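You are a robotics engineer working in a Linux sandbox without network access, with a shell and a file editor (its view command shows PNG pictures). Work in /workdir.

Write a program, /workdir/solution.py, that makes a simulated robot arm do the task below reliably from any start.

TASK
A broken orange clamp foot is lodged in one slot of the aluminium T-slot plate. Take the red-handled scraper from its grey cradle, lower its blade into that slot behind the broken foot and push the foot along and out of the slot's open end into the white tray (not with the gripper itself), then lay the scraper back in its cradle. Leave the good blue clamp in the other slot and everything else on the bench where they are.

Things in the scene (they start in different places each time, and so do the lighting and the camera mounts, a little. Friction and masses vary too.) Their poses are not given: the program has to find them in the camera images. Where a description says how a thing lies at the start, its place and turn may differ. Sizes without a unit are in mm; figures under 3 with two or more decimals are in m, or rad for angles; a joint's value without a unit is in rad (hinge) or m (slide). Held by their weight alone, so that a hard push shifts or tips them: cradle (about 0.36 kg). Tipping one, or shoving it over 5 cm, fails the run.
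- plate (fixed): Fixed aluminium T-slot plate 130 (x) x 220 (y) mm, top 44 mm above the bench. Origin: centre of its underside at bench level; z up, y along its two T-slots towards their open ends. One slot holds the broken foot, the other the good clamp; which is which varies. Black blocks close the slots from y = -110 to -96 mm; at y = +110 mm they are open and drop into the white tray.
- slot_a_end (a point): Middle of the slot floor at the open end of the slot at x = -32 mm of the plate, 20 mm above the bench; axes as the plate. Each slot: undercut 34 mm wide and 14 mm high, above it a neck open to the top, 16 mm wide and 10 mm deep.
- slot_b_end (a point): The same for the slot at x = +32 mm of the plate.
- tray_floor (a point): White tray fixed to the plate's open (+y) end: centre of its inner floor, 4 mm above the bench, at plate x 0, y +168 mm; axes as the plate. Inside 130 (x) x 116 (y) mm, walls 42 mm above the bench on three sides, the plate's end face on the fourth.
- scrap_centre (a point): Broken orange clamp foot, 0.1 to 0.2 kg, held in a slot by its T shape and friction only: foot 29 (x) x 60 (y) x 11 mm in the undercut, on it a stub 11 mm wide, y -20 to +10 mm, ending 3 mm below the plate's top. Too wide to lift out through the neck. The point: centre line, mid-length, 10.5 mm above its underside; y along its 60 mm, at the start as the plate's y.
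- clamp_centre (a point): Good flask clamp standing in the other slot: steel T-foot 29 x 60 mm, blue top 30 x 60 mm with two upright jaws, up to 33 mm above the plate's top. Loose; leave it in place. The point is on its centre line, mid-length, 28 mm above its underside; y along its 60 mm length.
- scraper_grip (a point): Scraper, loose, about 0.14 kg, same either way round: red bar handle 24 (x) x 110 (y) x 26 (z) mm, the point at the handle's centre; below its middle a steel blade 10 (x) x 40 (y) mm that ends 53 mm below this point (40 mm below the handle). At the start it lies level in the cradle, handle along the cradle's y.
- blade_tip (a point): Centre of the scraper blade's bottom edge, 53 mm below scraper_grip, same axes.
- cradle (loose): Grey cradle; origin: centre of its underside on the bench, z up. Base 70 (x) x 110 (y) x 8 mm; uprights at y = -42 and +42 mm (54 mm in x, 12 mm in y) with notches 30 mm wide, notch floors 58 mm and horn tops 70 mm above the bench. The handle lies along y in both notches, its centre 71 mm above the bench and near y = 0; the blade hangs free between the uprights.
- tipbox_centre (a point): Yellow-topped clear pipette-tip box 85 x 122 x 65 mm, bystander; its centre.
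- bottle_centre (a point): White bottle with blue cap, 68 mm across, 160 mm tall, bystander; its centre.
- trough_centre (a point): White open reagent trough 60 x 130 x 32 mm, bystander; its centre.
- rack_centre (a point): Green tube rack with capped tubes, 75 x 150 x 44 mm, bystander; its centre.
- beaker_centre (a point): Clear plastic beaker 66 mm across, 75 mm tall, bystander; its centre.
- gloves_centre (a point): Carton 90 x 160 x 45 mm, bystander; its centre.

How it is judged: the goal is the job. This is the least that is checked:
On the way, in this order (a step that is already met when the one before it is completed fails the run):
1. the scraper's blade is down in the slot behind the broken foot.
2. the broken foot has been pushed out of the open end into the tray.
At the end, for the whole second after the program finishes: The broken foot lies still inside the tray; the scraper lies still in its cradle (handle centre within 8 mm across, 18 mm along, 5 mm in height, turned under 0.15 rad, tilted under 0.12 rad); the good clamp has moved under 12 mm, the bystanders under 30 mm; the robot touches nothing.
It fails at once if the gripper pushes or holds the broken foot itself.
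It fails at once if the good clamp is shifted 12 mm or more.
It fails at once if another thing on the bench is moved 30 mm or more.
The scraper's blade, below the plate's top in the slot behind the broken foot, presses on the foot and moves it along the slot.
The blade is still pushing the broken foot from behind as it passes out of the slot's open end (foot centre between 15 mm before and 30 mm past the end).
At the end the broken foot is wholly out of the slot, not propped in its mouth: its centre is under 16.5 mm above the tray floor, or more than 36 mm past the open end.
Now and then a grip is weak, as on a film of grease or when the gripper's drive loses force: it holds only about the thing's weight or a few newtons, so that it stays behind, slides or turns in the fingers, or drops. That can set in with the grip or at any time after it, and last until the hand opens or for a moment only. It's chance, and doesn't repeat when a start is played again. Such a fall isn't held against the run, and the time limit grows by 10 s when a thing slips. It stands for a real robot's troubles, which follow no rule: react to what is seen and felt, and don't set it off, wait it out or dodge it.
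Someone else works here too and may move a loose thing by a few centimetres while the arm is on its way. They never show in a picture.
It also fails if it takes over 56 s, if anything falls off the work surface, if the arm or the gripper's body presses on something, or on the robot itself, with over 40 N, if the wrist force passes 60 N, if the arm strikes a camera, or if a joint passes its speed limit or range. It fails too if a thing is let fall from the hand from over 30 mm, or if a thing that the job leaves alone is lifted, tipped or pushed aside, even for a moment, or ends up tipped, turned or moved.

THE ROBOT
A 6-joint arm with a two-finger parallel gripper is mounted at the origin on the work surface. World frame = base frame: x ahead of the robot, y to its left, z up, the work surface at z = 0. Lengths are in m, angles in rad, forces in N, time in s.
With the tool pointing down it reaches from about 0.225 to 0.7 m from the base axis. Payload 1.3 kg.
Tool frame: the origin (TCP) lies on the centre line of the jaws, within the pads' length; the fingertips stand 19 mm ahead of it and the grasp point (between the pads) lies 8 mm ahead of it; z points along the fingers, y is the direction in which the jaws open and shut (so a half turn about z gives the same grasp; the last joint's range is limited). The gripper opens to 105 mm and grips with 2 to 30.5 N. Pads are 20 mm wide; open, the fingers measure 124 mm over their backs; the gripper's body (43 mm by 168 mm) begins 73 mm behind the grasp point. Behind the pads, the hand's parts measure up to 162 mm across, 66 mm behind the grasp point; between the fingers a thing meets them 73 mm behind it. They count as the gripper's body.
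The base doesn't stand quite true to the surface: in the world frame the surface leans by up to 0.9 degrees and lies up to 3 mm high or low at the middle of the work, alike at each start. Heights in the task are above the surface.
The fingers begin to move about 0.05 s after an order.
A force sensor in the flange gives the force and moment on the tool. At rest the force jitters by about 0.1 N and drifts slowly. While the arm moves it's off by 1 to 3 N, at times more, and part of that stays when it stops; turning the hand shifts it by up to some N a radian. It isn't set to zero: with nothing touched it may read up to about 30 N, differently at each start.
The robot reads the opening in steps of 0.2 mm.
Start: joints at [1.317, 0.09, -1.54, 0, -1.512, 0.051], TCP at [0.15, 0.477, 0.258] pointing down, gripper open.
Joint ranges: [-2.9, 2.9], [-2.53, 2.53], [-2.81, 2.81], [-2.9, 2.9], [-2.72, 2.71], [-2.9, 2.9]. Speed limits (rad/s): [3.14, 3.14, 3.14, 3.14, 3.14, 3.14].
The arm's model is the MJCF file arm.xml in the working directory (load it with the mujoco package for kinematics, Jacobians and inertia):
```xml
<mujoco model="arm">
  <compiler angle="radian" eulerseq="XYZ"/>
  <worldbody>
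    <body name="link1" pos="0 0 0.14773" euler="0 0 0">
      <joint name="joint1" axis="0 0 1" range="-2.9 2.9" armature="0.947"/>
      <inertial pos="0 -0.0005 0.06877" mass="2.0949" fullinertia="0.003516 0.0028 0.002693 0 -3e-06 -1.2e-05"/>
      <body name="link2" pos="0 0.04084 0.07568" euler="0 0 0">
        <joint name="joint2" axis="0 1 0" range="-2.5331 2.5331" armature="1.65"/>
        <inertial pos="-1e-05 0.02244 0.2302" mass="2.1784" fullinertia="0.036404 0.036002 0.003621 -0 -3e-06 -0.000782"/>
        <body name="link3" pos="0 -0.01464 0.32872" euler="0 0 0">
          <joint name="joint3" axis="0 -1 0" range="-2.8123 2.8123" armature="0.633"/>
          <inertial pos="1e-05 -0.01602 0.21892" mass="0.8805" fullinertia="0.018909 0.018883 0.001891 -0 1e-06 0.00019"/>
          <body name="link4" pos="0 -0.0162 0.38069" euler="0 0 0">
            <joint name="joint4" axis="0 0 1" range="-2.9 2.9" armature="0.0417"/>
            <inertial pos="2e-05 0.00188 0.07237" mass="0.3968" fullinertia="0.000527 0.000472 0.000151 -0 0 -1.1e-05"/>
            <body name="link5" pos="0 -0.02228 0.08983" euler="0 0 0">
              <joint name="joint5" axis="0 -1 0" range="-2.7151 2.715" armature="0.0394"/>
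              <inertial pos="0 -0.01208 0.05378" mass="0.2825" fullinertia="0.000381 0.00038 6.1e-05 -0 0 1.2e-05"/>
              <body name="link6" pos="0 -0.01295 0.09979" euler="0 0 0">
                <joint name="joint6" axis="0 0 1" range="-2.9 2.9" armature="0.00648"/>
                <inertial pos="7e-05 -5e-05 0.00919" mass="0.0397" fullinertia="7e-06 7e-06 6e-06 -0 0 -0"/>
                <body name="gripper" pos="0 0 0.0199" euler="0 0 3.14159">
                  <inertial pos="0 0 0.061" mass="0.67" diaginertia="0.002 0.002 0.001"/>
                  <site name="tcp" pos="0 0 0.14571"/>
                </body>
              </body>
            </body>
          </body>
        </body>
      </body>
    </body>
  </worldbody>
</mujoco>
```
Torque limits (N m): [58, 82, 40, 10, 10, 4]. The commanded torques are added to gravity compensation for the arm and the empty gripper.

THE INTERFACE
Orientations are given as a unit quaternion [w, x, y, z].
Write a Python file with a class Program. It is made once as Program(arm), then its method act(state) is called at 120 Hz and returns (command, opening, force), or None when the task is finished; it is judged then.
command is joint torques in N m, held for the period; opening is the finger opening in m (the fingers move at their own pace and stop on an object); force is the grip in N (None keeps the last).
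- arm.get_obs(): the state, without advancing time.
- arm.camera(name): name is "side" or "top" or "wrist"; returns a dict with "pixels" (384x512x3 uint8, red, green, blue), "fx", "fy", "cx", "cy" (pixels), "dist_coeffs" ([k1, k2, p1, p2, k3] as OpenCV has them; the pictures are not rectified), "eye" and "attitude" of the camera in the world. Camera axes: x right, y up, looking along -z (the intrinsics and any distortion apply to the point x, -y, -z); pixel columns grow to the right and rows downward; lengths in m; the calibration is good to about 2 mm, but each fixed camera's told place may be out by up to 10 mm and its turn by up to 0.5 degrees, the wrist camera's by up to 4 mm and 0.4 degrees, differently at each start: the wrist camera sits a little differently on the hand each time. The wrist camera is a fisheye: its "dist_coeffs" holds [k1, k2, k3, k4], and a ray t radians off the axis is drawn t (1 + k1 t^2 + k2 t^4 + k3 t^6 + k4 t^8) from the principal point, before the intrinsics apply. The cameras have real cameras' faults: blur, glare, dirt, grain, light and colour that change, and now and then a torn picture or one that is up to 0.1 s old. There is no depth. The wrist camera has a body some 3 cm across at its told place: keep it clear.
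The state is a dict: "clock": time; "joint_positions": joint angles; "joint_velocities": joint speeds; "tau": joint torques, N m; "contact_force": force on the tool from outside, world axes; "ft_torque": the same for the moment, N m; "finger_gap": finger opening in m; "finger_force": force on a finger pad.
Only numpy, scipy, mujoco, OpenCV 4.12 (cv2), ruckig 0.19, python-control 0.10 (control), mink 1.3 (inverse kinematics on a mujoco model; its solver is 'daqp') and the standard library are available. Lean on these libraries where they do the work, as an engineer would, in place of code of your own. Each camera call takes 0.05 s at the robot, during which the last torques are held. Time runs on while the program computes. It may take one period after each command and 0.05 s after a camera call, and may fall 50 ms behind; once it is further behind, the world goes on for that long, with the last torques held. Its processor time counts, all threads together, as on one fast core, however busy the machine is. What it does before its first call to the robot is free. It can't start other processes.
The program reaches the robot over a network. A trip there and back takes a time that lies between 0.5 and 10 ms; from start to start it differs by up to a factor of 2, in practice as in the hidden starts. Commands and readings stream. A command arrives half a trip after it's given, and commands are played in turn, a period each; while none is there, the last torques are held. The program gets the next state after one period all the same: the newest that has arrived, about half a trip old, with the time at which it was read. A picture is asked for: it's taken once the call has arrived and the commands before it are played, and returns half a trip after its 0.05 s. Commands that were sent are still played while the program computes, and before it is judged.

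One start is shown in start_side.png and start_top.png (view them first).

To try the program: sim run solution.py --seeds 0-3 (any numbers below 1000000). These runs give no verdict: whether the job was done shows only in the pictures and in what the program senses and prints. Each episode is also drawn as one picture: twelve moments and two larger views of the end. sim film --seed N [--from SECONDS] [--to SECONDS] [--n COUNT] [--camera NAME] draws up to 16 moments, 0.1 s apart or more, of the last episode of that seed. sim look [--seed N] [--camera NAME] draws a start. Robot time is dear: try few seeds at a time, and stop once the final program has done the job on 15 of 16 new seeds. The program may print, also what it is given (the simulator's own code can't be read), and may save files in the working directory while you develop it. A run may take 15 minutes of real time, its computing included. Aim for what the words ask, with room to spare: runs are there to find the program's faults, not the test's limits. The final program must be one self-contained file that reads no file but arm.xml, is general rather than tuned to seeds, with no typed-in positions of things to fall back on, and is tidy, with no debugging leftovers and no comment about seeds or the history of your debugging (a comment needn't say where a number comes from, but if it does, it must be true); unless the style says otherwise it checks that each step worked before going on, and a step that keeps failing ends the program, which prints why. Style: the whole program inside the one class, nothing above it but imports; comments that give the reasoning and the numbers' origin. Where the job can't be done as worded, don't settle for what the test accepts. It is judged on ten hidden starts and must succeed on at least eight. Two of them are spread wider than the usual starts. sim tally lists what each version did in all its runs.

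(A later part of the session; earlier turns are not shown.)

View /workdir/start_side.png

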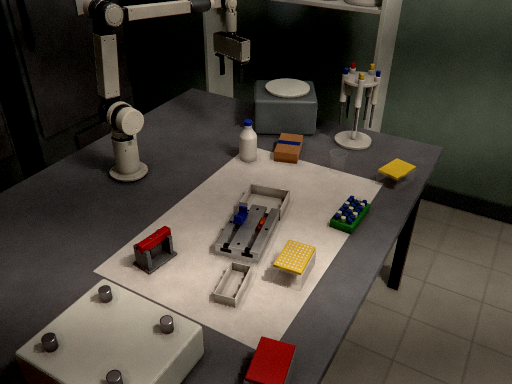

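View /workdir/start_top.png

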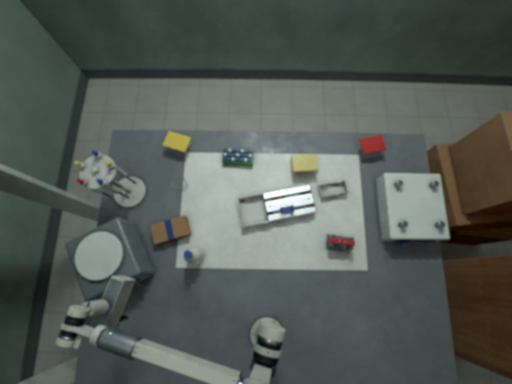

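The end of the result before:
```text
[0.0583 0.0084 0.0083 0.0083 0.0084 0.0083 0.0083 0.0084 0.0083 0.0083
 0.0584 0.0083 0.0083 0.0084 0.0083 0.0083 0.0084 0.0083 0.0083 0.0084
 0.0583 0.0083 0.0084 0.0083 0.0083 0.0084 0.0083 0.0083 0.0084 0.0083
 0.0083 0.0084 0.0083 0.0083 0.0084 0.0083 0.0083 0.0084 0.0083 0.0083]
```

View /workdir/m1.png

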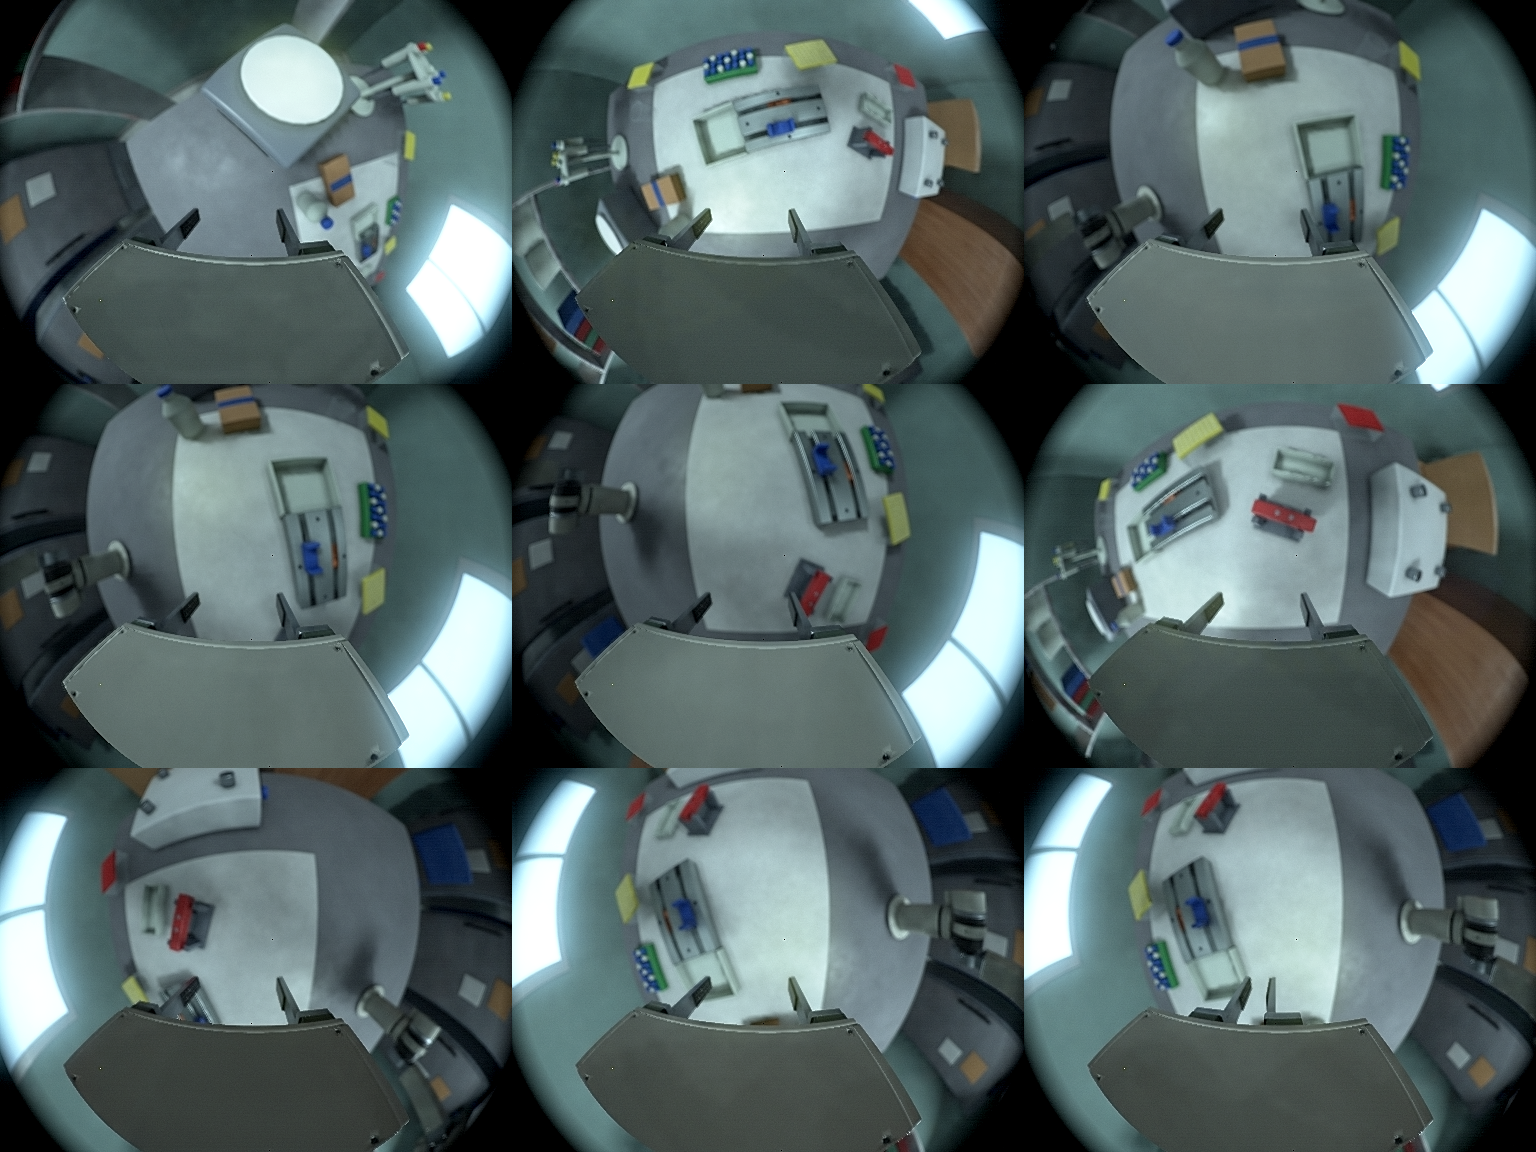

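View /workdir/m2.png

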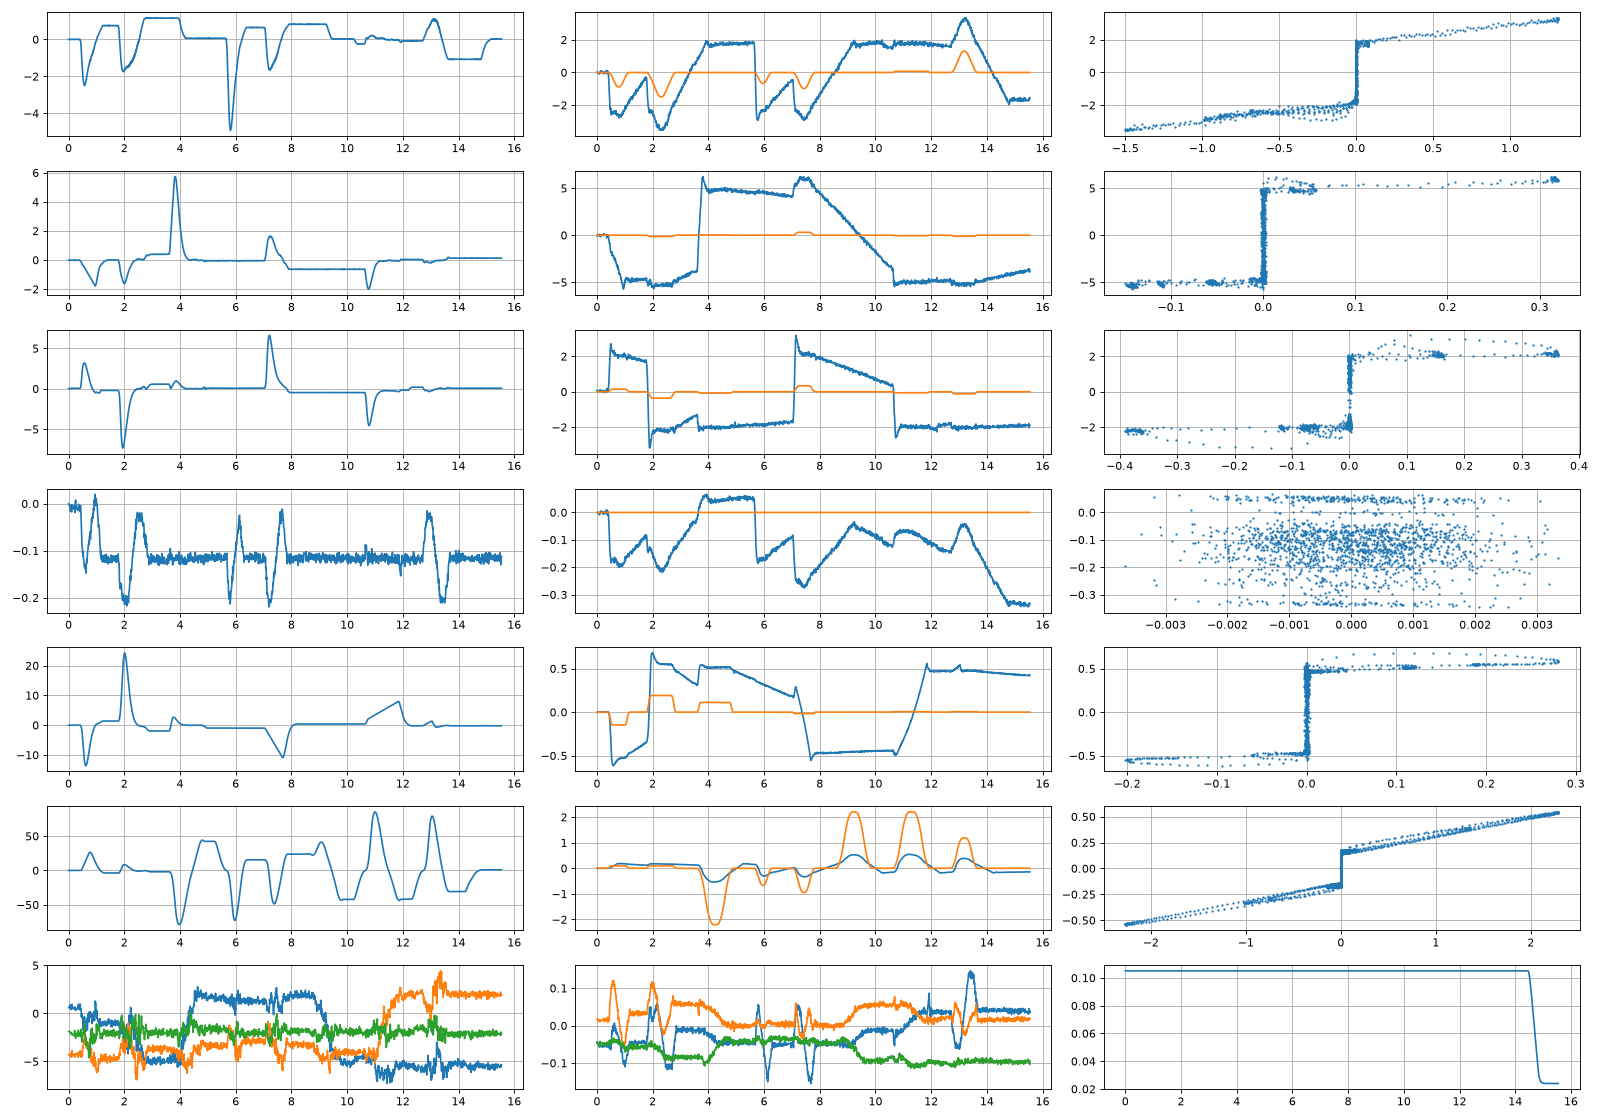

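```bash
cd /workdir; mkdir -p data/fix; cat > dev/snap.py <<'E'
import numpy as np, pickle, time
class Program:
    def __init__(s, arm): s.arm=arm
    def act(s,st):
        P={n:[s.arm.camera(n) for i in range(3)] for n in ('top','side','wrist')}
        pickle.dump((st,P),open(f'data/fix/{time.time_ns()}.pkl','wb'))
        return None
E
time sim run dev/snap.py --seeds 0-19 | grep -c ran; ls data/fix | wc -l
for g in osmesa egl; do MUJOCO_GL=$g python -c "
import mujoco
m=mujoco.MjModel.from_xml_path('arm.xml'); r=mujoco.Renderer(m); print('ok')" 2>&1 | tail -1; done
```

```text
20
20
AttributeError: 'NoneType' object has no attribute 'glGetError'
AttributeError: 'NoneType' object has no attribute 'eglQueryString'

real	0m34.659s
user	0m0.033s
sys	0m0.012s
```

```bash
cd /workdir; cat > dev/lib.py <<'E'
import pickle,numpy as np,cv2,glob
from scipy.spatial.transform import Rotation as Rot
def proj(c,P,fish=False):
    R=Rot.from_quat(c['attitude'],scalar_first=True).as_matrix()*[1,-1,-1]
    X=(P-c['eye'])@R; k=c['dist_coeffs']
    if len(k)==4:
        r=np.hypot(X[...,0],X[...,1])+1e-9; t=np.arctan2(r,X[...,2]); s=t*(1+k[0]*t**2+k[1]*t**4)/r
    else:
        r2=(X[...,0]**2+X[...,1]**2)/X[...,2]**2; s=(1+k[0]*r2)/X[...,2]
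    return np.stack([c['fx']*s*X[...,0]+c['cx'],c['fy']*s*X[...,1]+c['cy']],-1)
def ortho(c,img,z,x0=.15,x1=.8,y0=-.55,y1=.5,res=.002):
    x,y=np.meshgrid(np.arange(x1,x0,-res),np.arange(y1,y0,-res),indexing='ij')
    uv=proj(c,np.stack([x,y,0*x+z],-1)).astype(np.float32)
    return cv2.remap(img,uv[...,0],uv[...,1],cv2.INTER_CUBIC)
def grid(a,n):
    a=list(a)
    while len(a)%n: a.append(a[0]*0)
    return np.vstack([np.hstack(a[i:i+n]) for i in range(0,len(a),n)])
E
cat > dev/v2.py <<'E'
import sys; sys.path.insert(0,'dev')
from lib import *
T=[];S=[]
for f in sorted(glob.glob('data/fix/*')):
    st,P=pickle.load(open(f,'rb'))
    for n,o in(('top',T),('side',S)):
        im=np.median([c['pixels'] for c in P[n]],0).astype(np.uint8); o.append(ortho(P[n][0],im,.044,res=.0025)[...,::-1])
    c=P['wrist'][0]
    print(P['top'][0]['eye'].round(2),P['side'][0]['eye'].round(2),c['eye'].round(4),c['fx'],c['cx'],c['cy'],c['dist_coeffs'],[[round(np.abs(P[n][i]['pixels'].astype(float)-P[n][0]['pixels']).mean(),1).item() for i in(1,2)] for n in P],np.round(st['contact_force'],1))
cv2.imwrite('m1.png',grid(T,4));cv2.imwrite('m2.png',grid(S,4))
E
python dev/v2.py
```

View /workdir/m1.png

View /workdir/m2.png

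```text
[0.26 0.04 1.22] [ 1.14 -1.1   0.95] [0.1944 0.5431 0.381 ] 122.0 256.3 189.62 [ 0.1013 -0.0175  0.      0.    ] [[3.2, 2.8], [2.4, 2.3], [0.7, 0.7]] [-0.2 -1.5 -6.3]
[0.27 0.03 1.21] [ 1.12 -1.09  0.92] [0.1944 0.5431 0.381 ] 122.0 256.3 189.62 [ 0.1013 -0.0175  0.      0.    ] [[0.9, 0.8], [2.8, 2.8], [0.7, 0.7]] [2.1 0.1 0.4]
[0.24 0.03 1.21] [ 1.14 -1.1   0.93] [0.1944 0.5431 0.381 ] 122.0 256.3 189.62 [ 0.1013 -0.0175  0.      0.    ] [[0.5, 0.5], [6.3, 4.0], [2.2, 2.2]] [ 0.6 -4.3 -1.9]
[0.27 0.01 1.19] [ 1.14 -1.12  0.91] [0.1944 0.5431 0.381 ] 122.0 256.3 189.62 [ 0.1013 -0.0175  0.      0.    ] [[0.5, 0.5], [2.4, 2.4], [2.6, 2.6]] [ 2.4  4.4 -7.3]
[0.25 0.01 1.2 ] [ 1.15 -1.13  0.94] [0.1944 0.5431 0.381 ] 122.0 256.3 189.62 [ 0.1013 -0.0175  0.      0.    ] [[5.1, 3.7], [6.2, 5.3], [1.0, 1.0]] [-5.3 -0.5 -1.6]
[0.26 0.04 1.19] [ 1.12 -1.11  0.94] [0.1944 0.5431 0.381 ] 122.0 256.3 189.62 [ 0.1013 -0.0175  0.      0.    ] [[0.5, 0.5], [3.1, 3.1], [1.7, 1.7]] [ 0.9 -5.1 -1. ]
[0.28 0.01 1.2 ] [ 1.14 -1.11  0.93] [0.1944 0.5431 0.381 ] 122.0 256.3 189.62 [ 0.1013 -0.0175  0.      0.    ] [[5.2, 3.8], [14.2, 8.3], [7.3, 6.4]] [-2.2  5.9  0.6]
[0.24 0.02 1.19] [ 1.12 -1.12  0.94] [0.1944 0.5431 0.381 ] 122.0 256.3 189.62 [ 0.1013 -0.0175  0.      0.    ] [[0.9, 0.8], [5.7, 3.6], [1.9, 1.4]] [ 1.2 -4.1  0.4]
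[0.28 0.03 1.21] [ 1.15 -1.12  0.96] [0.1944 0.5431 0.381 ] 122.0 256.3 189.62 [ 0.1013 -0.0175  0.      0.    ] [[4.3, 3.3], [2.6, 2.6], [1.4, 1.3]] [-0.1  0.1  3.8]
[0.26 0.03 1.21] [ 1.15 -1.1   0.94] [0.1944 0.5431 0.381 ] 122.0 256.3 189.62 [ 0.1013 -0.0175  0.      0.    ] [[4.3, 4.3], [3.3, 2.8], [2.5, 2.2]] [-2.2 -1.5 -3.1]
[0.28 0.02 1.21] [ 1.15 -1.1   0.95] [0.1944 0.5431 0.381 ] 122.0 256.3 189.62 [ 0.1013 -0.0175  0.      0.    ] [[0.8, 0.8], [13.2, 7.8], [0.6, 0.6]] [1.6 7.6 4.4]
[0.25 0.02 1.22] [ 1.15 -1.12  0.96] [0.1944 0.5431 0.381 ] 122.0 256.3 189.62 [ 0.1013 -0.0175  0.      0.    ] [[21.4, 15.7], [42.1, 24.2], [3.1, 3.0]] [-3.4  2.3 -2.7]
[0.26 0.03 1.2 ] [ 1.12 -1.1   0.95] [0.1944 0.5431 0.381 ] 122.0 256.3 189.62 [ 0.1013 -0.0175  0.      0.    ] [[0.8, 0.8], [20.7, 12.2], [12.1, 8.7]] [ 2.   5.7 -1.5]
[0.28 0.02 1.21] [ 1.13 -1.11  0.95] [0.1944 0.5431 0.381 ] 122.0 256.3 189.62 [ 0.1013 -0.0175  0.      0.    ] [[2.4, 2.5], [2.7, 2.7], [0.7, 0.7]] [-1.3  9.9  2.8]
[0.28 0.03 1.2 ] [ 1.13 -1.12  0.93] [0.1944 0.5431 0.381 ] 122.0 256.3 189.62 [ 0.1013 -0.0175  0.      0.    ] [[14.8, 11.0], [3.6, 3.0], [3.8, 3.7]] [ 2.9  2.1 -1.1]
[0.25 0.03 1.21] [ 1.13 -1.11  0.94] [0.1944 0.5431 0.381 ] 122.0 256.3 189.62 [ 0.1013 -0.0175  0.      0.    ] [[0.7, 0.7], [4.9, 3.3], [1.1, 1.1]] [-0.9 -0.9  1.9]
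[0.28 0.04 1.2 ] [ 1.13 -1.13  0.92] [0.1944 0.5431 0.381 ] 122.0 256.3 189.62 [ 0.1013 -0.0175  0.      0.    ] [[4.9, 3.7], [7.9, 7.5], [5.2, 4.0]] [ 5.7  0.7 -2.1]
[0.25 0.   1.21] [ 1.15 -1.13  0.92] [0.1944 0.5431 0.381 ] 122.0 256.3 189.62 [ 0.1013 -0.0175  0.      0.    ] [[2.3, 2.4], [2.9, 2.9], [14.3, 10.3]] [ 2.6 -0.6  2.8]
[0.27 0.01 1.2 ] [ 1.12 -1.11  0.95] [0.1944 0.5431 0.381 ] 122.0 256.3 189.62 [ 0.1013 -0.0175  0.      0.    ] [[0.6, 0.6], [2.7, 2.7], [1.6, 1.3]] [-2.4 -4.   0.3]
[0.28 0.02 1.21] [ 1.14 -1.12  0.94] [0.1944 0.5431 0.381 ] 122.0 256.3 189.62 [ 0.1013 -0.0175  0.      0.    ] [[0.6, 0.6], [2.5, 2.5], [11.5, 9.0]] [-2.  -4.9  5. ]
```

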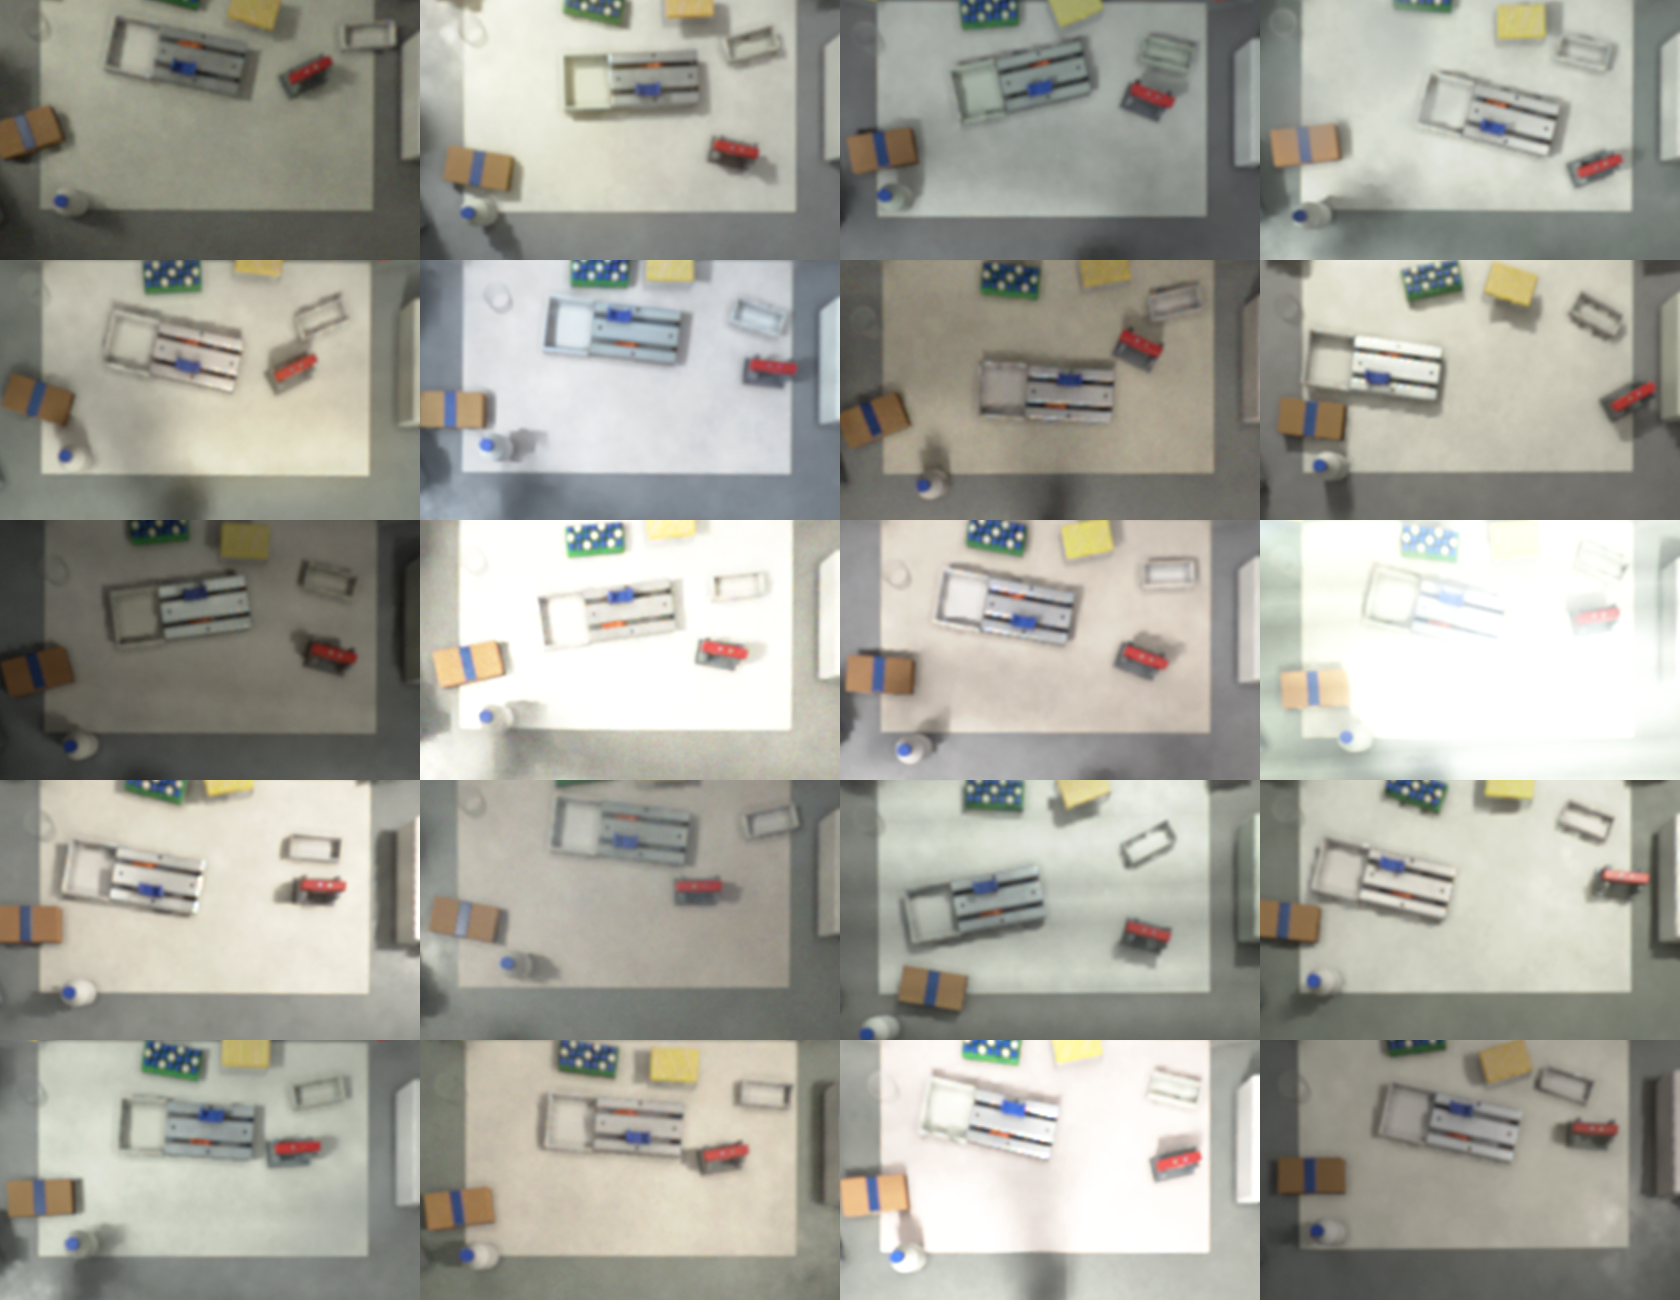

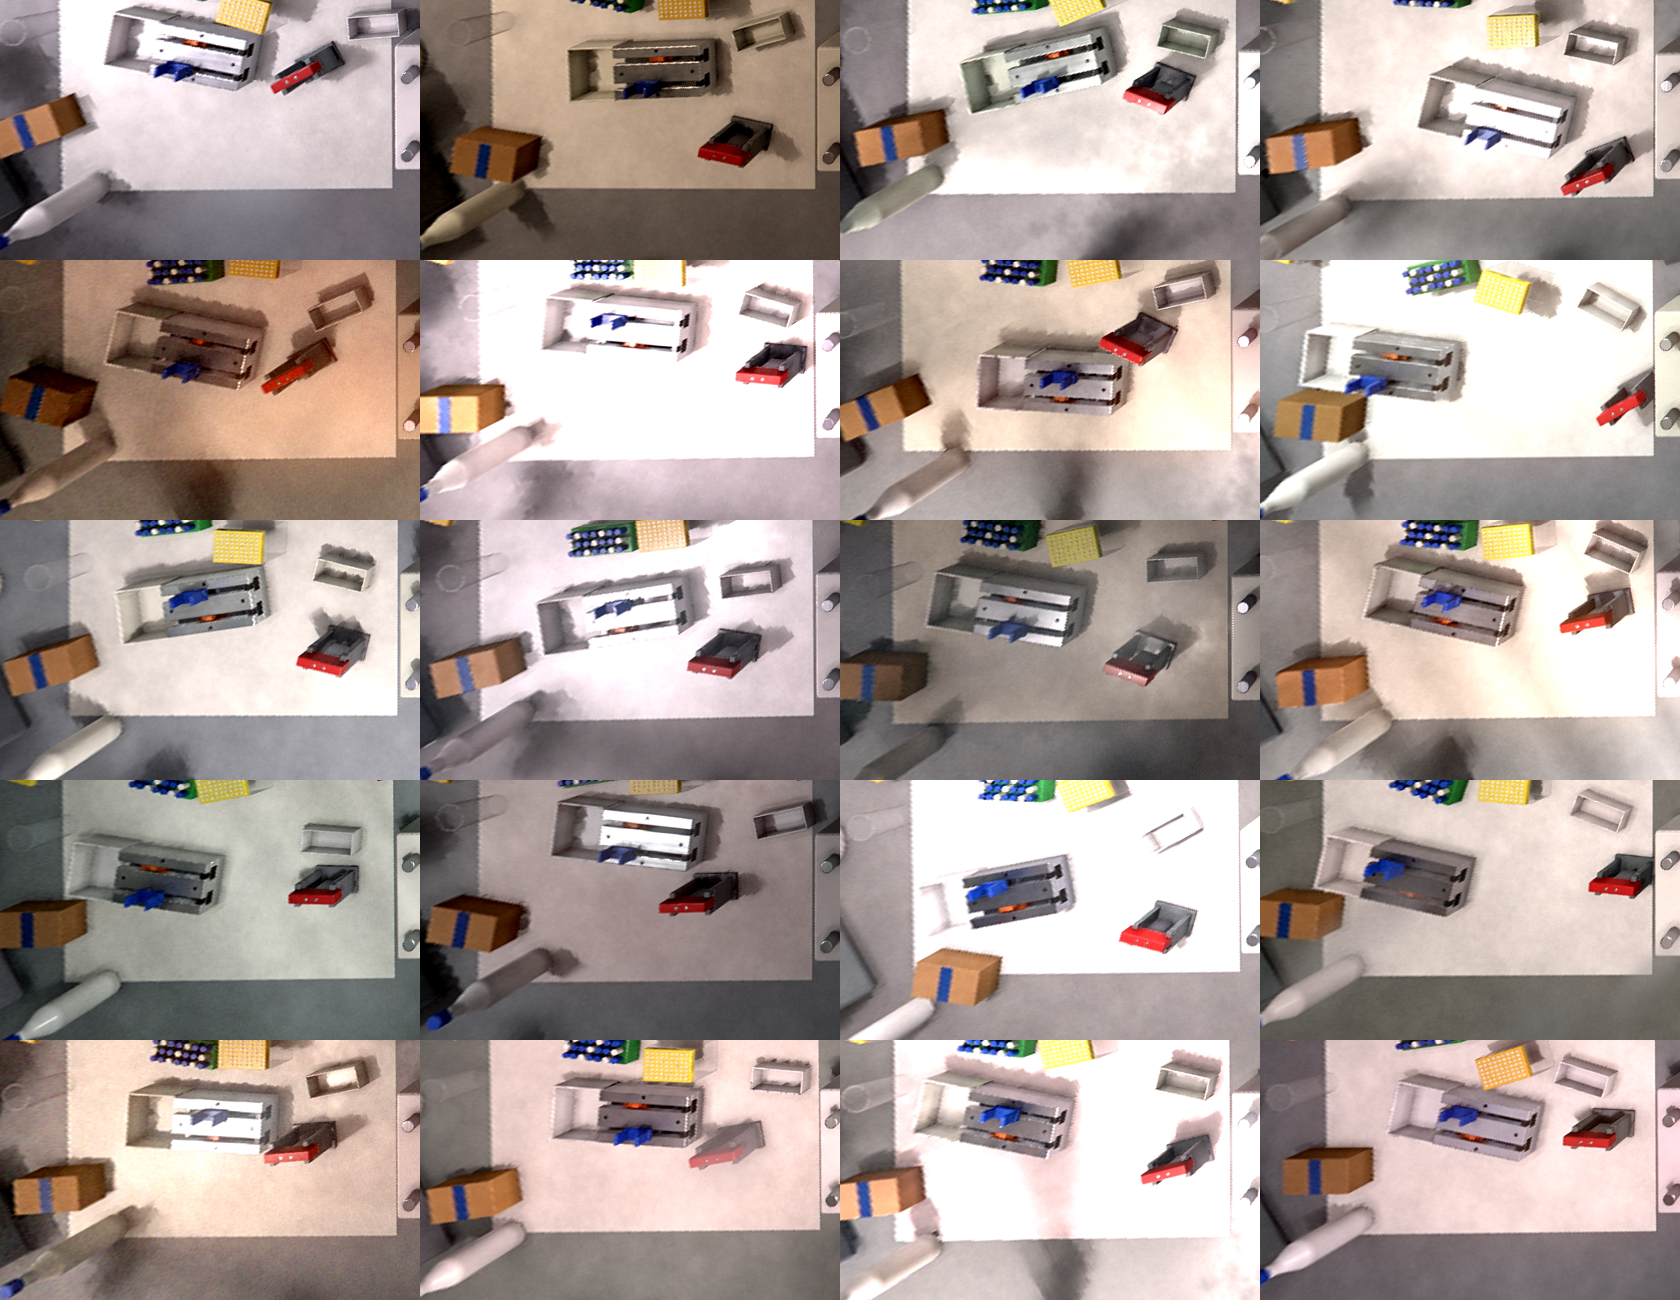

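```bash
cd /workdir; cat > dev/coarse.py <<'E'
import sys,time; sys.path.insert(0,'dev')
from lib import *
def feats(img):
    f=img.astype(np.float32); r,g,b=cv2.split(f); s=(r+g+b)/3+.25
    return dict(L=(r+g+b)/3, red=np.maximum(0,r-np.maximum(g,b)-1.5*np.maximum(g-b,0))/s, blue=np.maximum(0,b-np.maximum(r,g))/s, orange=np.maximum(0,np.minimum(r-g,2*(g-b)))/s)
def flat(c,img,z,ctr,half,res):
    nx,ny=(np.array(half)/res).astype(int)
    x,y=np.meshgrid(ctr[0]+res*np.arange(-nx,nx+1),ctr[1]+res*np.arange(-ny,ny+1))
    uv=proj(c,np.stack([x,y,0*x+z],-1)).astype(np.float32)
    return cv2.remap(img,uv[...,0],uv[...,1],cv2.INTER_LINEAR,borderMode=cv2.BORDER_REPLICATE)
def templ(rects,yaw,res):
    n=int(max(np.hypot(abs(x)+w/2,abs(y)+h/2) for x,y,w,h,_ in rects)/1e3/res)+1
    X,Y=np.meshgrid(*[np.arange(-n,n+1)*res*1e3]*2); u=X*np.cos(yaw)+Y*np.sin(yaw); v=Y*np.cos(yaw)-X*np.sin(yaw); T=0*X
    for x,y,w,h,k in rects:
        m=np.clip((w/2-abs(u-x))/res/1e3+.5,0,1)*np.clip((h/2-abs(v-y))/res/1e3+.5,0,1); T+=k*m/m.sum()
    return T.astype(np.float32)
ctr=np.array([.45,0]);half=(.36,.62);res=.004
def best(maps,layers,yaws):
    out=[]
    for a in yaws:
        S=sum(cv2.filter2D(maps[k],-1,templ(r,a,res)) for k,r in layers.items()); _,m,_,(i,j)=cv2.minMaxLoc(S)
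        out.append((m,ctr[0]+res*(i-S.shape[1]//2),ctr[1]+res*(j-S.shape[0]//2),a))
    return sorted(out)[::-1]
def locate(P):
    M={k:0 for k in('dark','blue','red','edge')}
    for n in('top','side'):
        c=P[n][0]; im=np.median([c['pixels'] for c in P[n]],0).astype(np.float32)
        o=flat(c,im,0,ctr,(.2,.35),.01).reshape(-1,3); im=im/np.median(o,0).astype(np.float32); F=feats(im)
        L=flat(c,F['L'],.044,ctr,half,res); cl=cv2.morphologyEx(L,cv2.MORPH_CLOSE,cv2.getStructuringElement(2,(7,7))); d=(cl-L)/(cl+.1)
        nz=lambda a,p:np.minimum(1,a/max(np.percentile(a,p),1e-3))
        M['dark']+=nz(d,99)
        M['edge']+=nz(cv2.morphologyEx(L,cv2.MORPH_GRADIENT,np.ones((3,3)))/(cl+.1),85)
        M['blue']+=nz(flat(c,F['blue'],.06,ctr,half,res),99.7); M['red']+=nz(flat(c,F['red'],.078,ctr,half,res),99.8)
    h=best(M,{'red':[(0,0,24,110,2),(0,0,64,150,-2)]},np.arange(0,np.pi,.1))
    p=best(M,{'dark':[(-32,0,14,220,.5),(32,0,14,220,.5),(0,0,36,220,-.6),(-54,0,14,220,-.2),(54,0,14,220,-.2)],'blue':[(-32,0,30,160,.7),(32,0,30,160,.7)]},np.arange(0,np.pi,.06))
    return M,h,p
if __name__=='__main__':
  T=[]
  for f in sorted(glob.glob('data/fix/*')):
    st,P=pickle.load(open(f,'rb')); t=time.process_time(); M,h,p=locate(P); t=time.process_time()-t
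    alt=lambda h:max([a[0] for a in h if np.hypot(a[1]-h[0][1],a[2]-h[0][2])>.05]+[0])
    _,x,y,a=p[0]; e=[]
    for b in(a,a+np.pi):
        S=cv2.filter2D(M['edge'],-1,templ([(-66,168,12,110,1/3),(66,168,12,110,1/3),(0,228,130,16,1/3)],b,res)); e.append(S[int(round((y-ctr[1])/res))+S.shape[0]//2,int(round((x-ctr[0])/res))+S.shape[1]//2])
    print(np.round(h[0],3),round(alt(h),2),np.round(p[0],3),round(alt(p),2),np.round(e,2),round(t,2))
    im=(np.dstack([M['blue'],M['dark'],M['red']])*127).astype(np.uint8)
    for (_,x,y,a),w,l in((h[0],24,110),(p[0],130,220)):
        cv2.polylines(im,[cv2.boxPoints((((x-ctr[0])/res+im.shape[1]//2,(y-ctr[1])/res+im.shape[0]//2),(w/4,l/4),np.degrees(a))).round().astype(int)],True,(255,255,255))
    T.append(im.transpose(1,0,2)[::-1,::-1])
  cv2.imwrite('m1.png',grid(T,5))
E
python dev/coarse.py
```

View /workdir/m1.png

```text
[ 1.993  0.618 -0.264  0.5  ] 0.48 [2.141 0.654 0.    2.94 ] 1.23 [0.9  1.66] 0.76
[ 1.378  0.43  -0.28   2.9  ] 0 [ 1.445  0.61  -0.088  0.06 ] 0.77 [1.23 0.83] 0.75
[ 0.979  0.81  -0.472  3.1  ] 0.93 [ 1.721  0.618 -0.016  0.24 ] 0.95 [1.15 0.8 ] 0.83
[ 2.025  0.382 -0.34   0.4  ] 0.41 [ 1.855  0.498 -0.128  2.88 ] 1.12 [1.08 1.58] 0.81
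[ 1.931  0.526 -0.24   0.5  ] 1.03 [ 1.511  0.558 -0.004  2.94 ] 0.98 [0.95 1.55] 0.74
[ 1.769  0.53  -0.372  3.   ] 0.46 [ 1.84   0.622 -0.024  3.06 ] 1.22 [0.54 0.9 ] 0.67
[ 1.529  0.59  -0.24   2.7  ] 0 [ 1.433  0.47  -0.072  0.   ] 1.05 [1.07 0.67] 0.77
[ 2.204  0.454 -0.424  0.5  ] 0.42 [1.676 0.53  0.16  3.   ] 1.06 [0.43 1.5 ] 0.81
[ 2.011  0.462 -0.328  2.9  ] 0.49 [ 2.057  0.586 -0.02   0.12 ] 1.28 [1.64 0.5 ] 0.82
[ 1.876  0.466 -0.256  3.   ] 0 [1.278 0.81  0.048 0.   ] 0 [0.09 1.05] 0.76
[ 1.87   0.45  -0.256  2.8  ] 0.67 [1.894 0.566 0.024 3.   ] 1.43 [0.54 1.45] 0.77
[ 1.788  0.558 -0.336  0.2  ] 0.88 [1.607 0.566 0.    2.94 ] 1.09 [0.16 1.35] 0.88
[ 1.923  0.53  -0.3    3.1  ] 0 [1.83  0.546 0.08  3.   ] 1.15 [0.26 1.54] 0.74
[ 1.487  0.522 -0.192  0.1  ] 0.43 [ 1.015  0.666 -0.06   3.   ] 0.91 [0.86 1.54] 0.57
[ 1.227  0.418 -0.264  2.9  ] 0 [1.745 0.506 0.1   0.18 ] 1.15 [1.25 0.51] 0.73
[ 1.887  0.55  -0.404  3.1  ] 0 [1.389 0.546 0.136 2.94 ] 1.26 [0.39 1.7 ] 0.82
[ 1.595  0.53  -0.24   0.1  ] 0.8 [ 1.796  0.578 -0.032  3.12 ] 1.03 [1.35 0.92] 0.69
[ 1.349  0.522 -0.26   0.2  ] 0.45 [1.246 0.802 0.06  2.88 ] 1.22 [1.38 0.33] 0.71
[ 2.135  0.494 -0.336  0.3  ] 0 [1.843 0.59  0.064 2.94 ] 1.14 [0.18 1.46] 0.7
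[ 2.043  0.57  -0.332  3.1  ] 0.47 [ 2.225  0.586 -0.036  2.94 ] 1.28 [0.66 1.38] 0.8
```

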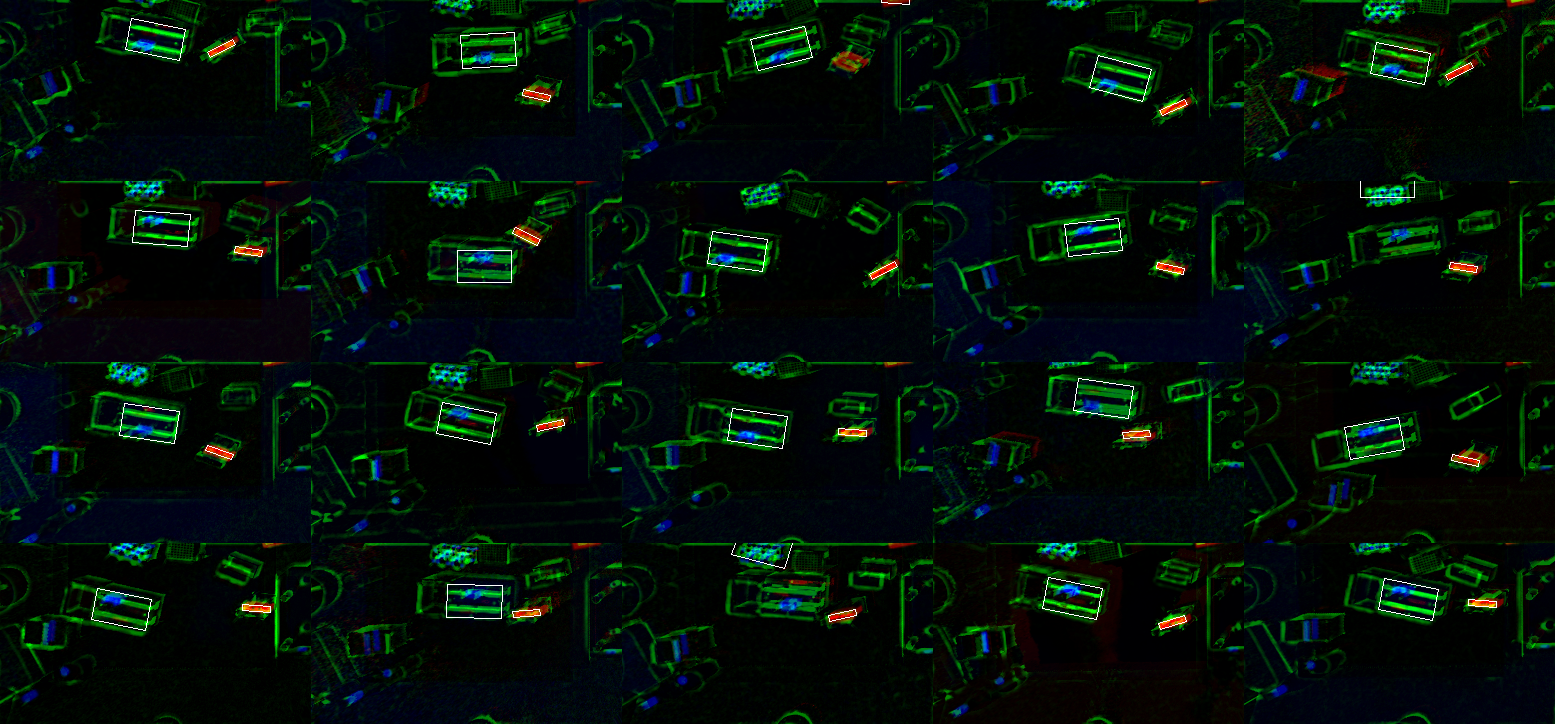

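```bash
cd /workdir; mkdir -p data/w; cat > dev/probe2.py <<'E'
import sys; sys.path.insert(0,'/workdir/dev')
import numpy as np, mujoco, pickle, time, mink, cv2
from scipy.spatial.transform import Rotation as Rot
from ruckig import Ruckig, InputParameter, Trajectory
#COARSE
class Program:
    FC=np.array([1.85,4.9,2.0,.45,.48,.16]); FV=np.array([1.1,2.,.8,.3,.3,.17])
    def __init__(s, arm):
        s.arm=arm; s.m=mujoco.MjModel.from_xml_path('arm.xml'); s.d=mujoco.MjData(s.m); s.m.opt.gravity[:]=0
        s.cfg=mink.Configuration(s.m); s.task=mink.FrameTask('tcp','site',1.,.3)
        s.log=[]; s.pics=[]; s.g=s.run(); s.I=np.zeros(6); s.qr=None; s.vr=np.zeros(6); s.ar=np.zeros(6); s.open=0.105; s.rest=True
    def fk(s,q):
        s.d.qpos[:]=q; mujoco.mj_kinematics(s.m,s.d)
        return s.d.site_xpos[0].copy(), s.d.site_xmat[0].reshape(3,3).copy()
    def ik(s,x,q,n=2):
        R=Rot.from_euler('ZXY',x[3:]).as_matrix()*[1,-1,-1]
        s.task.set_target(mink.SE3.from_rotation_and_translation(mink.SO3.from_matrix(R),x[:3])); s.cfg.update(q)
        for i in range(n): s.cfg.integrate_inplace(mink.solve_ik(s.cfg,[s.task],1.,'daqp',damping=1e-8,limits=[]),1.)
        return s.cfg.q.copy()
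    def go(s,x,v=.6,a=1.5):
        x=np.r_[x,0,0]; x0=s.x.copy(); t=time.process_time(); qs=[s.qr]
        for u in np.linspace(0,1,13)[1:]: qs.append(s.ik(x0+u*(x-x0),qs[-1],3))
        from scipy.interpolate import CubicSpline
        sp=CubicSpline(np.linspace(0,1,13),qs); dq=abs(np.diff(qs,axis=0)).max()*12+1e-6; D=np.linalg.norm((x-x0)[:3])+1e-6
        i=InputParameter(1); i.current_position=[0]; i.target_position=[1]; i.max_velocity=[min(v/D,2.4/dq)]; i.max_acceleration=[min(a/D,7/dq)]; i.max_jerk=[i.max_acceleration[0]*8]
        T=Trajectory(1); Ruckig(1).calculate(i,T); print('plan',round(time.process_time()-t,4),round(T.duration,2),qs[-1].round(2)); yield; t0=s.st['clock']; s.rest=False
        while s.st['clock']-t0<T.duration+.25:
            (u,),(ud,),(ua,)=T.at_time(min(T.duration,s.st['clock']-t0)); s.qr=sp(u); s.vr=sp(u,1)*ud; s.ar=sp(u,1)*ua+sp(u,2)*ud*ud; yield
        s.x=x
    def wait(s,t):
        t+=s.st['clock']
        while s.st['clock']<t: yield
    def snap(s,n,tag=''):
        s.rest=True; yield; yield
        P=[s.arm.camera(n) for i in range(3)]; s.pics.append((tag,n,P,s.st,s.fk(s.st['joint_positions']))); yield
        return P
    def run(s):
        p,R=s.fk(s.qr); s.x=np.r_[p,np.arctan2(R[1,0],R[0,0]),0,0]
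        P={}
        for n in('top','side'): P[n]=yield from s.snap(n)
        M,h,p=locate(P); h=h[0]; _,x,y,a=p[0]; a=(a+np.pi/2)%np.pi; print(h,p[0]); s.coarse=(h,(x,y,a-np.pi/2)); yield
        def over(c,psi,z): return [*(np.array(c)-Rot.from_euler('z',psi).apply([.0767,-.023,0])[:2]),z,psi]
        yield from s.go(over([x,y],a-np.pi,.21)); yield from s.snap('wrist','high')
        yield from s.go(over([x,y],a-np.pi,.115)); yield from s.snap('wrist','A')
        yield from s.go(over([x,y],a-np.pi/2,.115)); yield from s.snap('wrist','M')
        yield from s.go(over([x,y],a,.115)); yield from s.snap('wrist','B')
        b=(h[3]+np.pi/2)%np.pi
        if np.arctan2(h[2],h[1])-b<-2.7: b-=np.pi
        yield from s.go(over(h[1:3],b,.14)); yield from s.snap('wrist','S')
        yield from s.go([*h[1:3],.13,b]); yield from s.snap('wrist','H')
        pickle.dump((s.log,s.pics,s.coarse),open(f'data/w/{time.time_ns()}.pkl','wb'))
    def act(s,st):
        s.st=st; q=np.array(st['joint_positions']); v=np.array(st['joint_velocities'])
        if s.qr is None: s.qr=q.copy()
        try: next(s.g)
        except StopIteration: return None
        s.d.qpos[:]=q; s.d.qvel[:]=s.vr; mujoco.mj_forward(s.m,s.d); c=s.d.qfrc_bias
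        M=np.zeros((6,6)); 
        for k in range(6): mujoco.mj_mulM(s.m,s.d,M[k],np.eye(6)[k])
        w=22; e=s.qr-q; K=M*w*w+np.diag([0,0,0,8,8,5]); s.I+=K@e*5/120
        fr=.85*s.FC*np.clip(s.vr/.01+e/np.array([1,1,1,3,3,8])/.001,-1,1)+s.FV*s.vr
        tau=M@(s.ar+1.6*w*(s.vr-v))+K@e+c+s.I+fr
        if s.rest: s.I*=0; tau=-M@v*w
        s.log.append(np.r_[st['clock'],q,v,s.qr,s.vr,s.ar,tau,tau-M@s.ar-c,st['tau'],st['contact_force'],st['ft_torque'],st['finger_gap'],st['finger_force'],s.fk(q)[0]-s.fk(s.qr)[0]])
        return tau,s.open,30
E
python - <<'E'
c=open('dev/coarse.py').read().split("if __name__")[0].replace("from lib import *",open('dev/lib.py').read())
c=c.replace("; _,m,_,(i,j)","; S*=np.hypot(*np.meshgrid(ctr[0]+res*(np.arange(S.shape[1])-S.shape[1]//2),res*(np.arange(S.shape[0])-S.shape[0]//2)))<.72; _,m,_,(i,j)")
open('dev/p2.py','w').write(open('dev/probe2.py').read().replace('#COARSE',c))
E
sim run dev/p2.py --seeds 6-11
```

```text
seed 6: ran (10.87 s, 0.57 s of it while the program computed)
  peaks (forces smoothed over 0.04 s; joint_speed as a share of its limit): {'wrist_N': 1.17, 'joint_speed': 0.76}
  printed:
    (1.5411838293075562, np.float64(0.5900000000000001), np.float64(-0.24), np.float64(2.7)) (1.4399919509887695, np.float64(0.47000000000000003), np.float64(-0.07200000000000001), np.float64(0.0))
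    plan 0.1191 1.5 [ 0.06  0.09 -1.65 -0.   -1.41  1.63]
    plan 0.0006 0.64 [ 0.06  0.16 -1.77 -0.   -1.21  1.63]
    plan 0.004 1.18 [-0.06 -0.13 -2.07  0.   -1.2  -0.06]
    plan 0.0021 1.22 [-0.27  0.1  -1.84 -0.   -1.2  -1.84]
    plan 0.0079 0.82 [-0.47  0.49 -1.31 -0.   -1.34 -1.6 ]
    plan 0.0022 0.61 [-0.35  0.57 -1.22 -0.   -1.35 -1.48]
seed 7: ran (11.09 s, 0.5 s of it while the program computed)
  peaks (forces smoothed over 0.04 s; joint_speed as a share of its limit): {'wrist_N': 1.17, 'joint_speed': 0.77}
  printed:
    (2.2073895931243896, np.float64(0.454), np.float64(-0.424), np.float64(0.5)) (1.674702525138855, np.float64(0.53), np.float64(0.16), np.float64(3.0))
    plan 0.0792 1.43 [ 0.43  0.44 -1.22 -0.   -1.47  2.15]
    plan 0.0054 0.64 [ 0.43  0.5  -1.35 -0.   -1.29  2.15]
    plan 0.0028 1.12 [ 0.45  0.17 -1.76 -0.   -1.21  0.59]
    plan 0.0024 1.22 [ 0.22  0.19 -1.74 -0.   -1.21 -1.21]
    plan 0.006 1.26 [-0.62  0.32 -1.53 -0.   -1.29  0.45]
    plan 0.0024 0.61 [-0.71  0.52 -1.29  0.   -1.33  0.36]
seed 8: ran (11.09 s, 0.51 s of it while the program computed)
  peaks (forces smoothed over 0.04 s; joint_speed as a share of its limit): {'wrist_N': 1.18, 'joint_speed': 0.76}
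  printed:
    (2.0106582641601562, np.float64(0.462), np.float64(-0.328), np.float64(2.9000000000000004)) (2.049853801727295, np.float64(0.5860000000000001), np.float64(-0.02), np.float64(0.12))
    plan 0.1099 1.55 [ 0.14  0.42 -1.25 -0.   -1.47  1.59]
    plan 0.0063 0.64 [ 0.14  0.48 -1.38 -0.   -1.28  1.59]
    plan 0.0027 1.17 [ 0.04  0.2  -1.73  0.   -1.21 -0.08]
    plan 0.0011 1.2 [-0.13  0.41 -1.47 -0.   -1.26 -1.82]
    plan 0.0059 1.08 [-0.71  0.39 -1.45 -0.   -1.31 -2.04]
    plan 0.0041 0.61 [-0.57  0.36 -1.5  -0.   -1.28 -1.9 ]
seed 9: ran (10.96 s, 0.52 s of it while the program computed)
  peaks (forces smoothed over 0.04 s; joint_speed as a share of its limit): {'wrist_N': 1.18, 'joint_speed': 0.76}
  printed:
    (1.88459312915802, np.float64(0.466), np.float64(-0.256), np.float64(3.0)) (1.012731671333313, np.float64(0.5740000000000001), np.float64(-0.028), np.float64(0.12))
    plan 0.0798 1.55 [ 0.13  0.38 -1.3  -0.   -1.46  1.58]
    plan 0.0023 0.64 [ 0.13  0.44 -1.43 -0.   -1.27  1.58]
    plan 0.0016 1.17 [ 0.02  0.17 -1.77  0.   -1.21 -0.1 ]
    plan 0.0025 1.2 [-0.14  0.38 -1.51 -0.   -1.25 -1.84]
    plan 0.0028 0.96 [-0.6   0.28 -1.58  0.   -1.28 -2.03]
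    plan 0.004 0.61 [-0.45  0.26 -1.63 -0.   -1.26 -1.88]
seed 10: ran (11.07 s, 0.62 s of it while the program computed)
  peaks (forces smoothed over 0.04 s; joint_speed as a share of its limit): {'wrist_N': 1.18, 'joint_speed': 0.76}
  printed:
    (1.866773247718811, np.float64(0.454), np.float64(-0.256), np.float64(2.8000000000000003)) (1.8888719081878662, np.float64(0.5660000000000001), np.float64(0.024), np.float64(3.0))
    plan 0.0949 1.51 [ 0.2   0.44 -1.23 -0.   -1.47  1.91]
    plan 0.0025 0.64 [ 0.2   0.49 -1.36 -0.   -1.28  1.91]
    plan 0.0049 1.14 [ 0.17  0.17 -1.76  0.   -1.21  0.31]
    plan 0.0013 1.22 [-0.04  0.28 -1.63 -0.   -1.23 -1.47]
    plan 0.0029 1.03 [-0.62  0.21 -1.66 -0.   -1.27 -1.85]
    plan 0.004 0.61 [-0.47  0.23 -1.66 -0.   -1.25 -1.69]
seed 11: ran (11.11 s, 0.54 s of it while the program computed)
  peaks (forces smoothed over 0.04 s; joint_speed as a share of its limit): {'wrist_N': 1.18, 'joint_speed': 0.76}
  printed:
    (1.7544934749603271, np.float64(0.558), np.float64(-0.336), np.float64(0.2)) (1.5775513648986816, np.float64(0.5660000000000001), np.float64(0.0), np.float64(2.94))
    plan 0.082 1.54 [ 0.16  0.44 -1.23 -0.   -1.47  1.93]
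    plan 0.004 0.64 [ 0.16  0.49 -1.36 -0.   -1.29  1.93]
    plan 0.0 1.14 [ 0.13  0.17 -1.76  0.   -1.21  0.33]
    plan 0.0021 1.22 [-0.09  0.28 -1.64 -0.   -1.23 -1.45]
    plan 0.0009 1.1 [-0.61  0.74 -0.95 -0.   -1.44 -2.38]
    plan 0.005 0.61 [-0.5   0.62 -1.16  0.   -1.37 -2.27]
seed 6 drawn, picture: /workdir/pics/film_27_6.png
seed 7 drawn, picture: /workdir/pics/film_27_7.png
seed 8 drawn, picture: /workdir/pics/film_27_8.png
seed 9 drawn, picture: /workdir/pics/film_27_9.png
seed 10 drawn, picture: /workdir/pics/film_27_10.png
seed 11 drawn, picture: /workdir/pics/film_27_11.png
6 run
```

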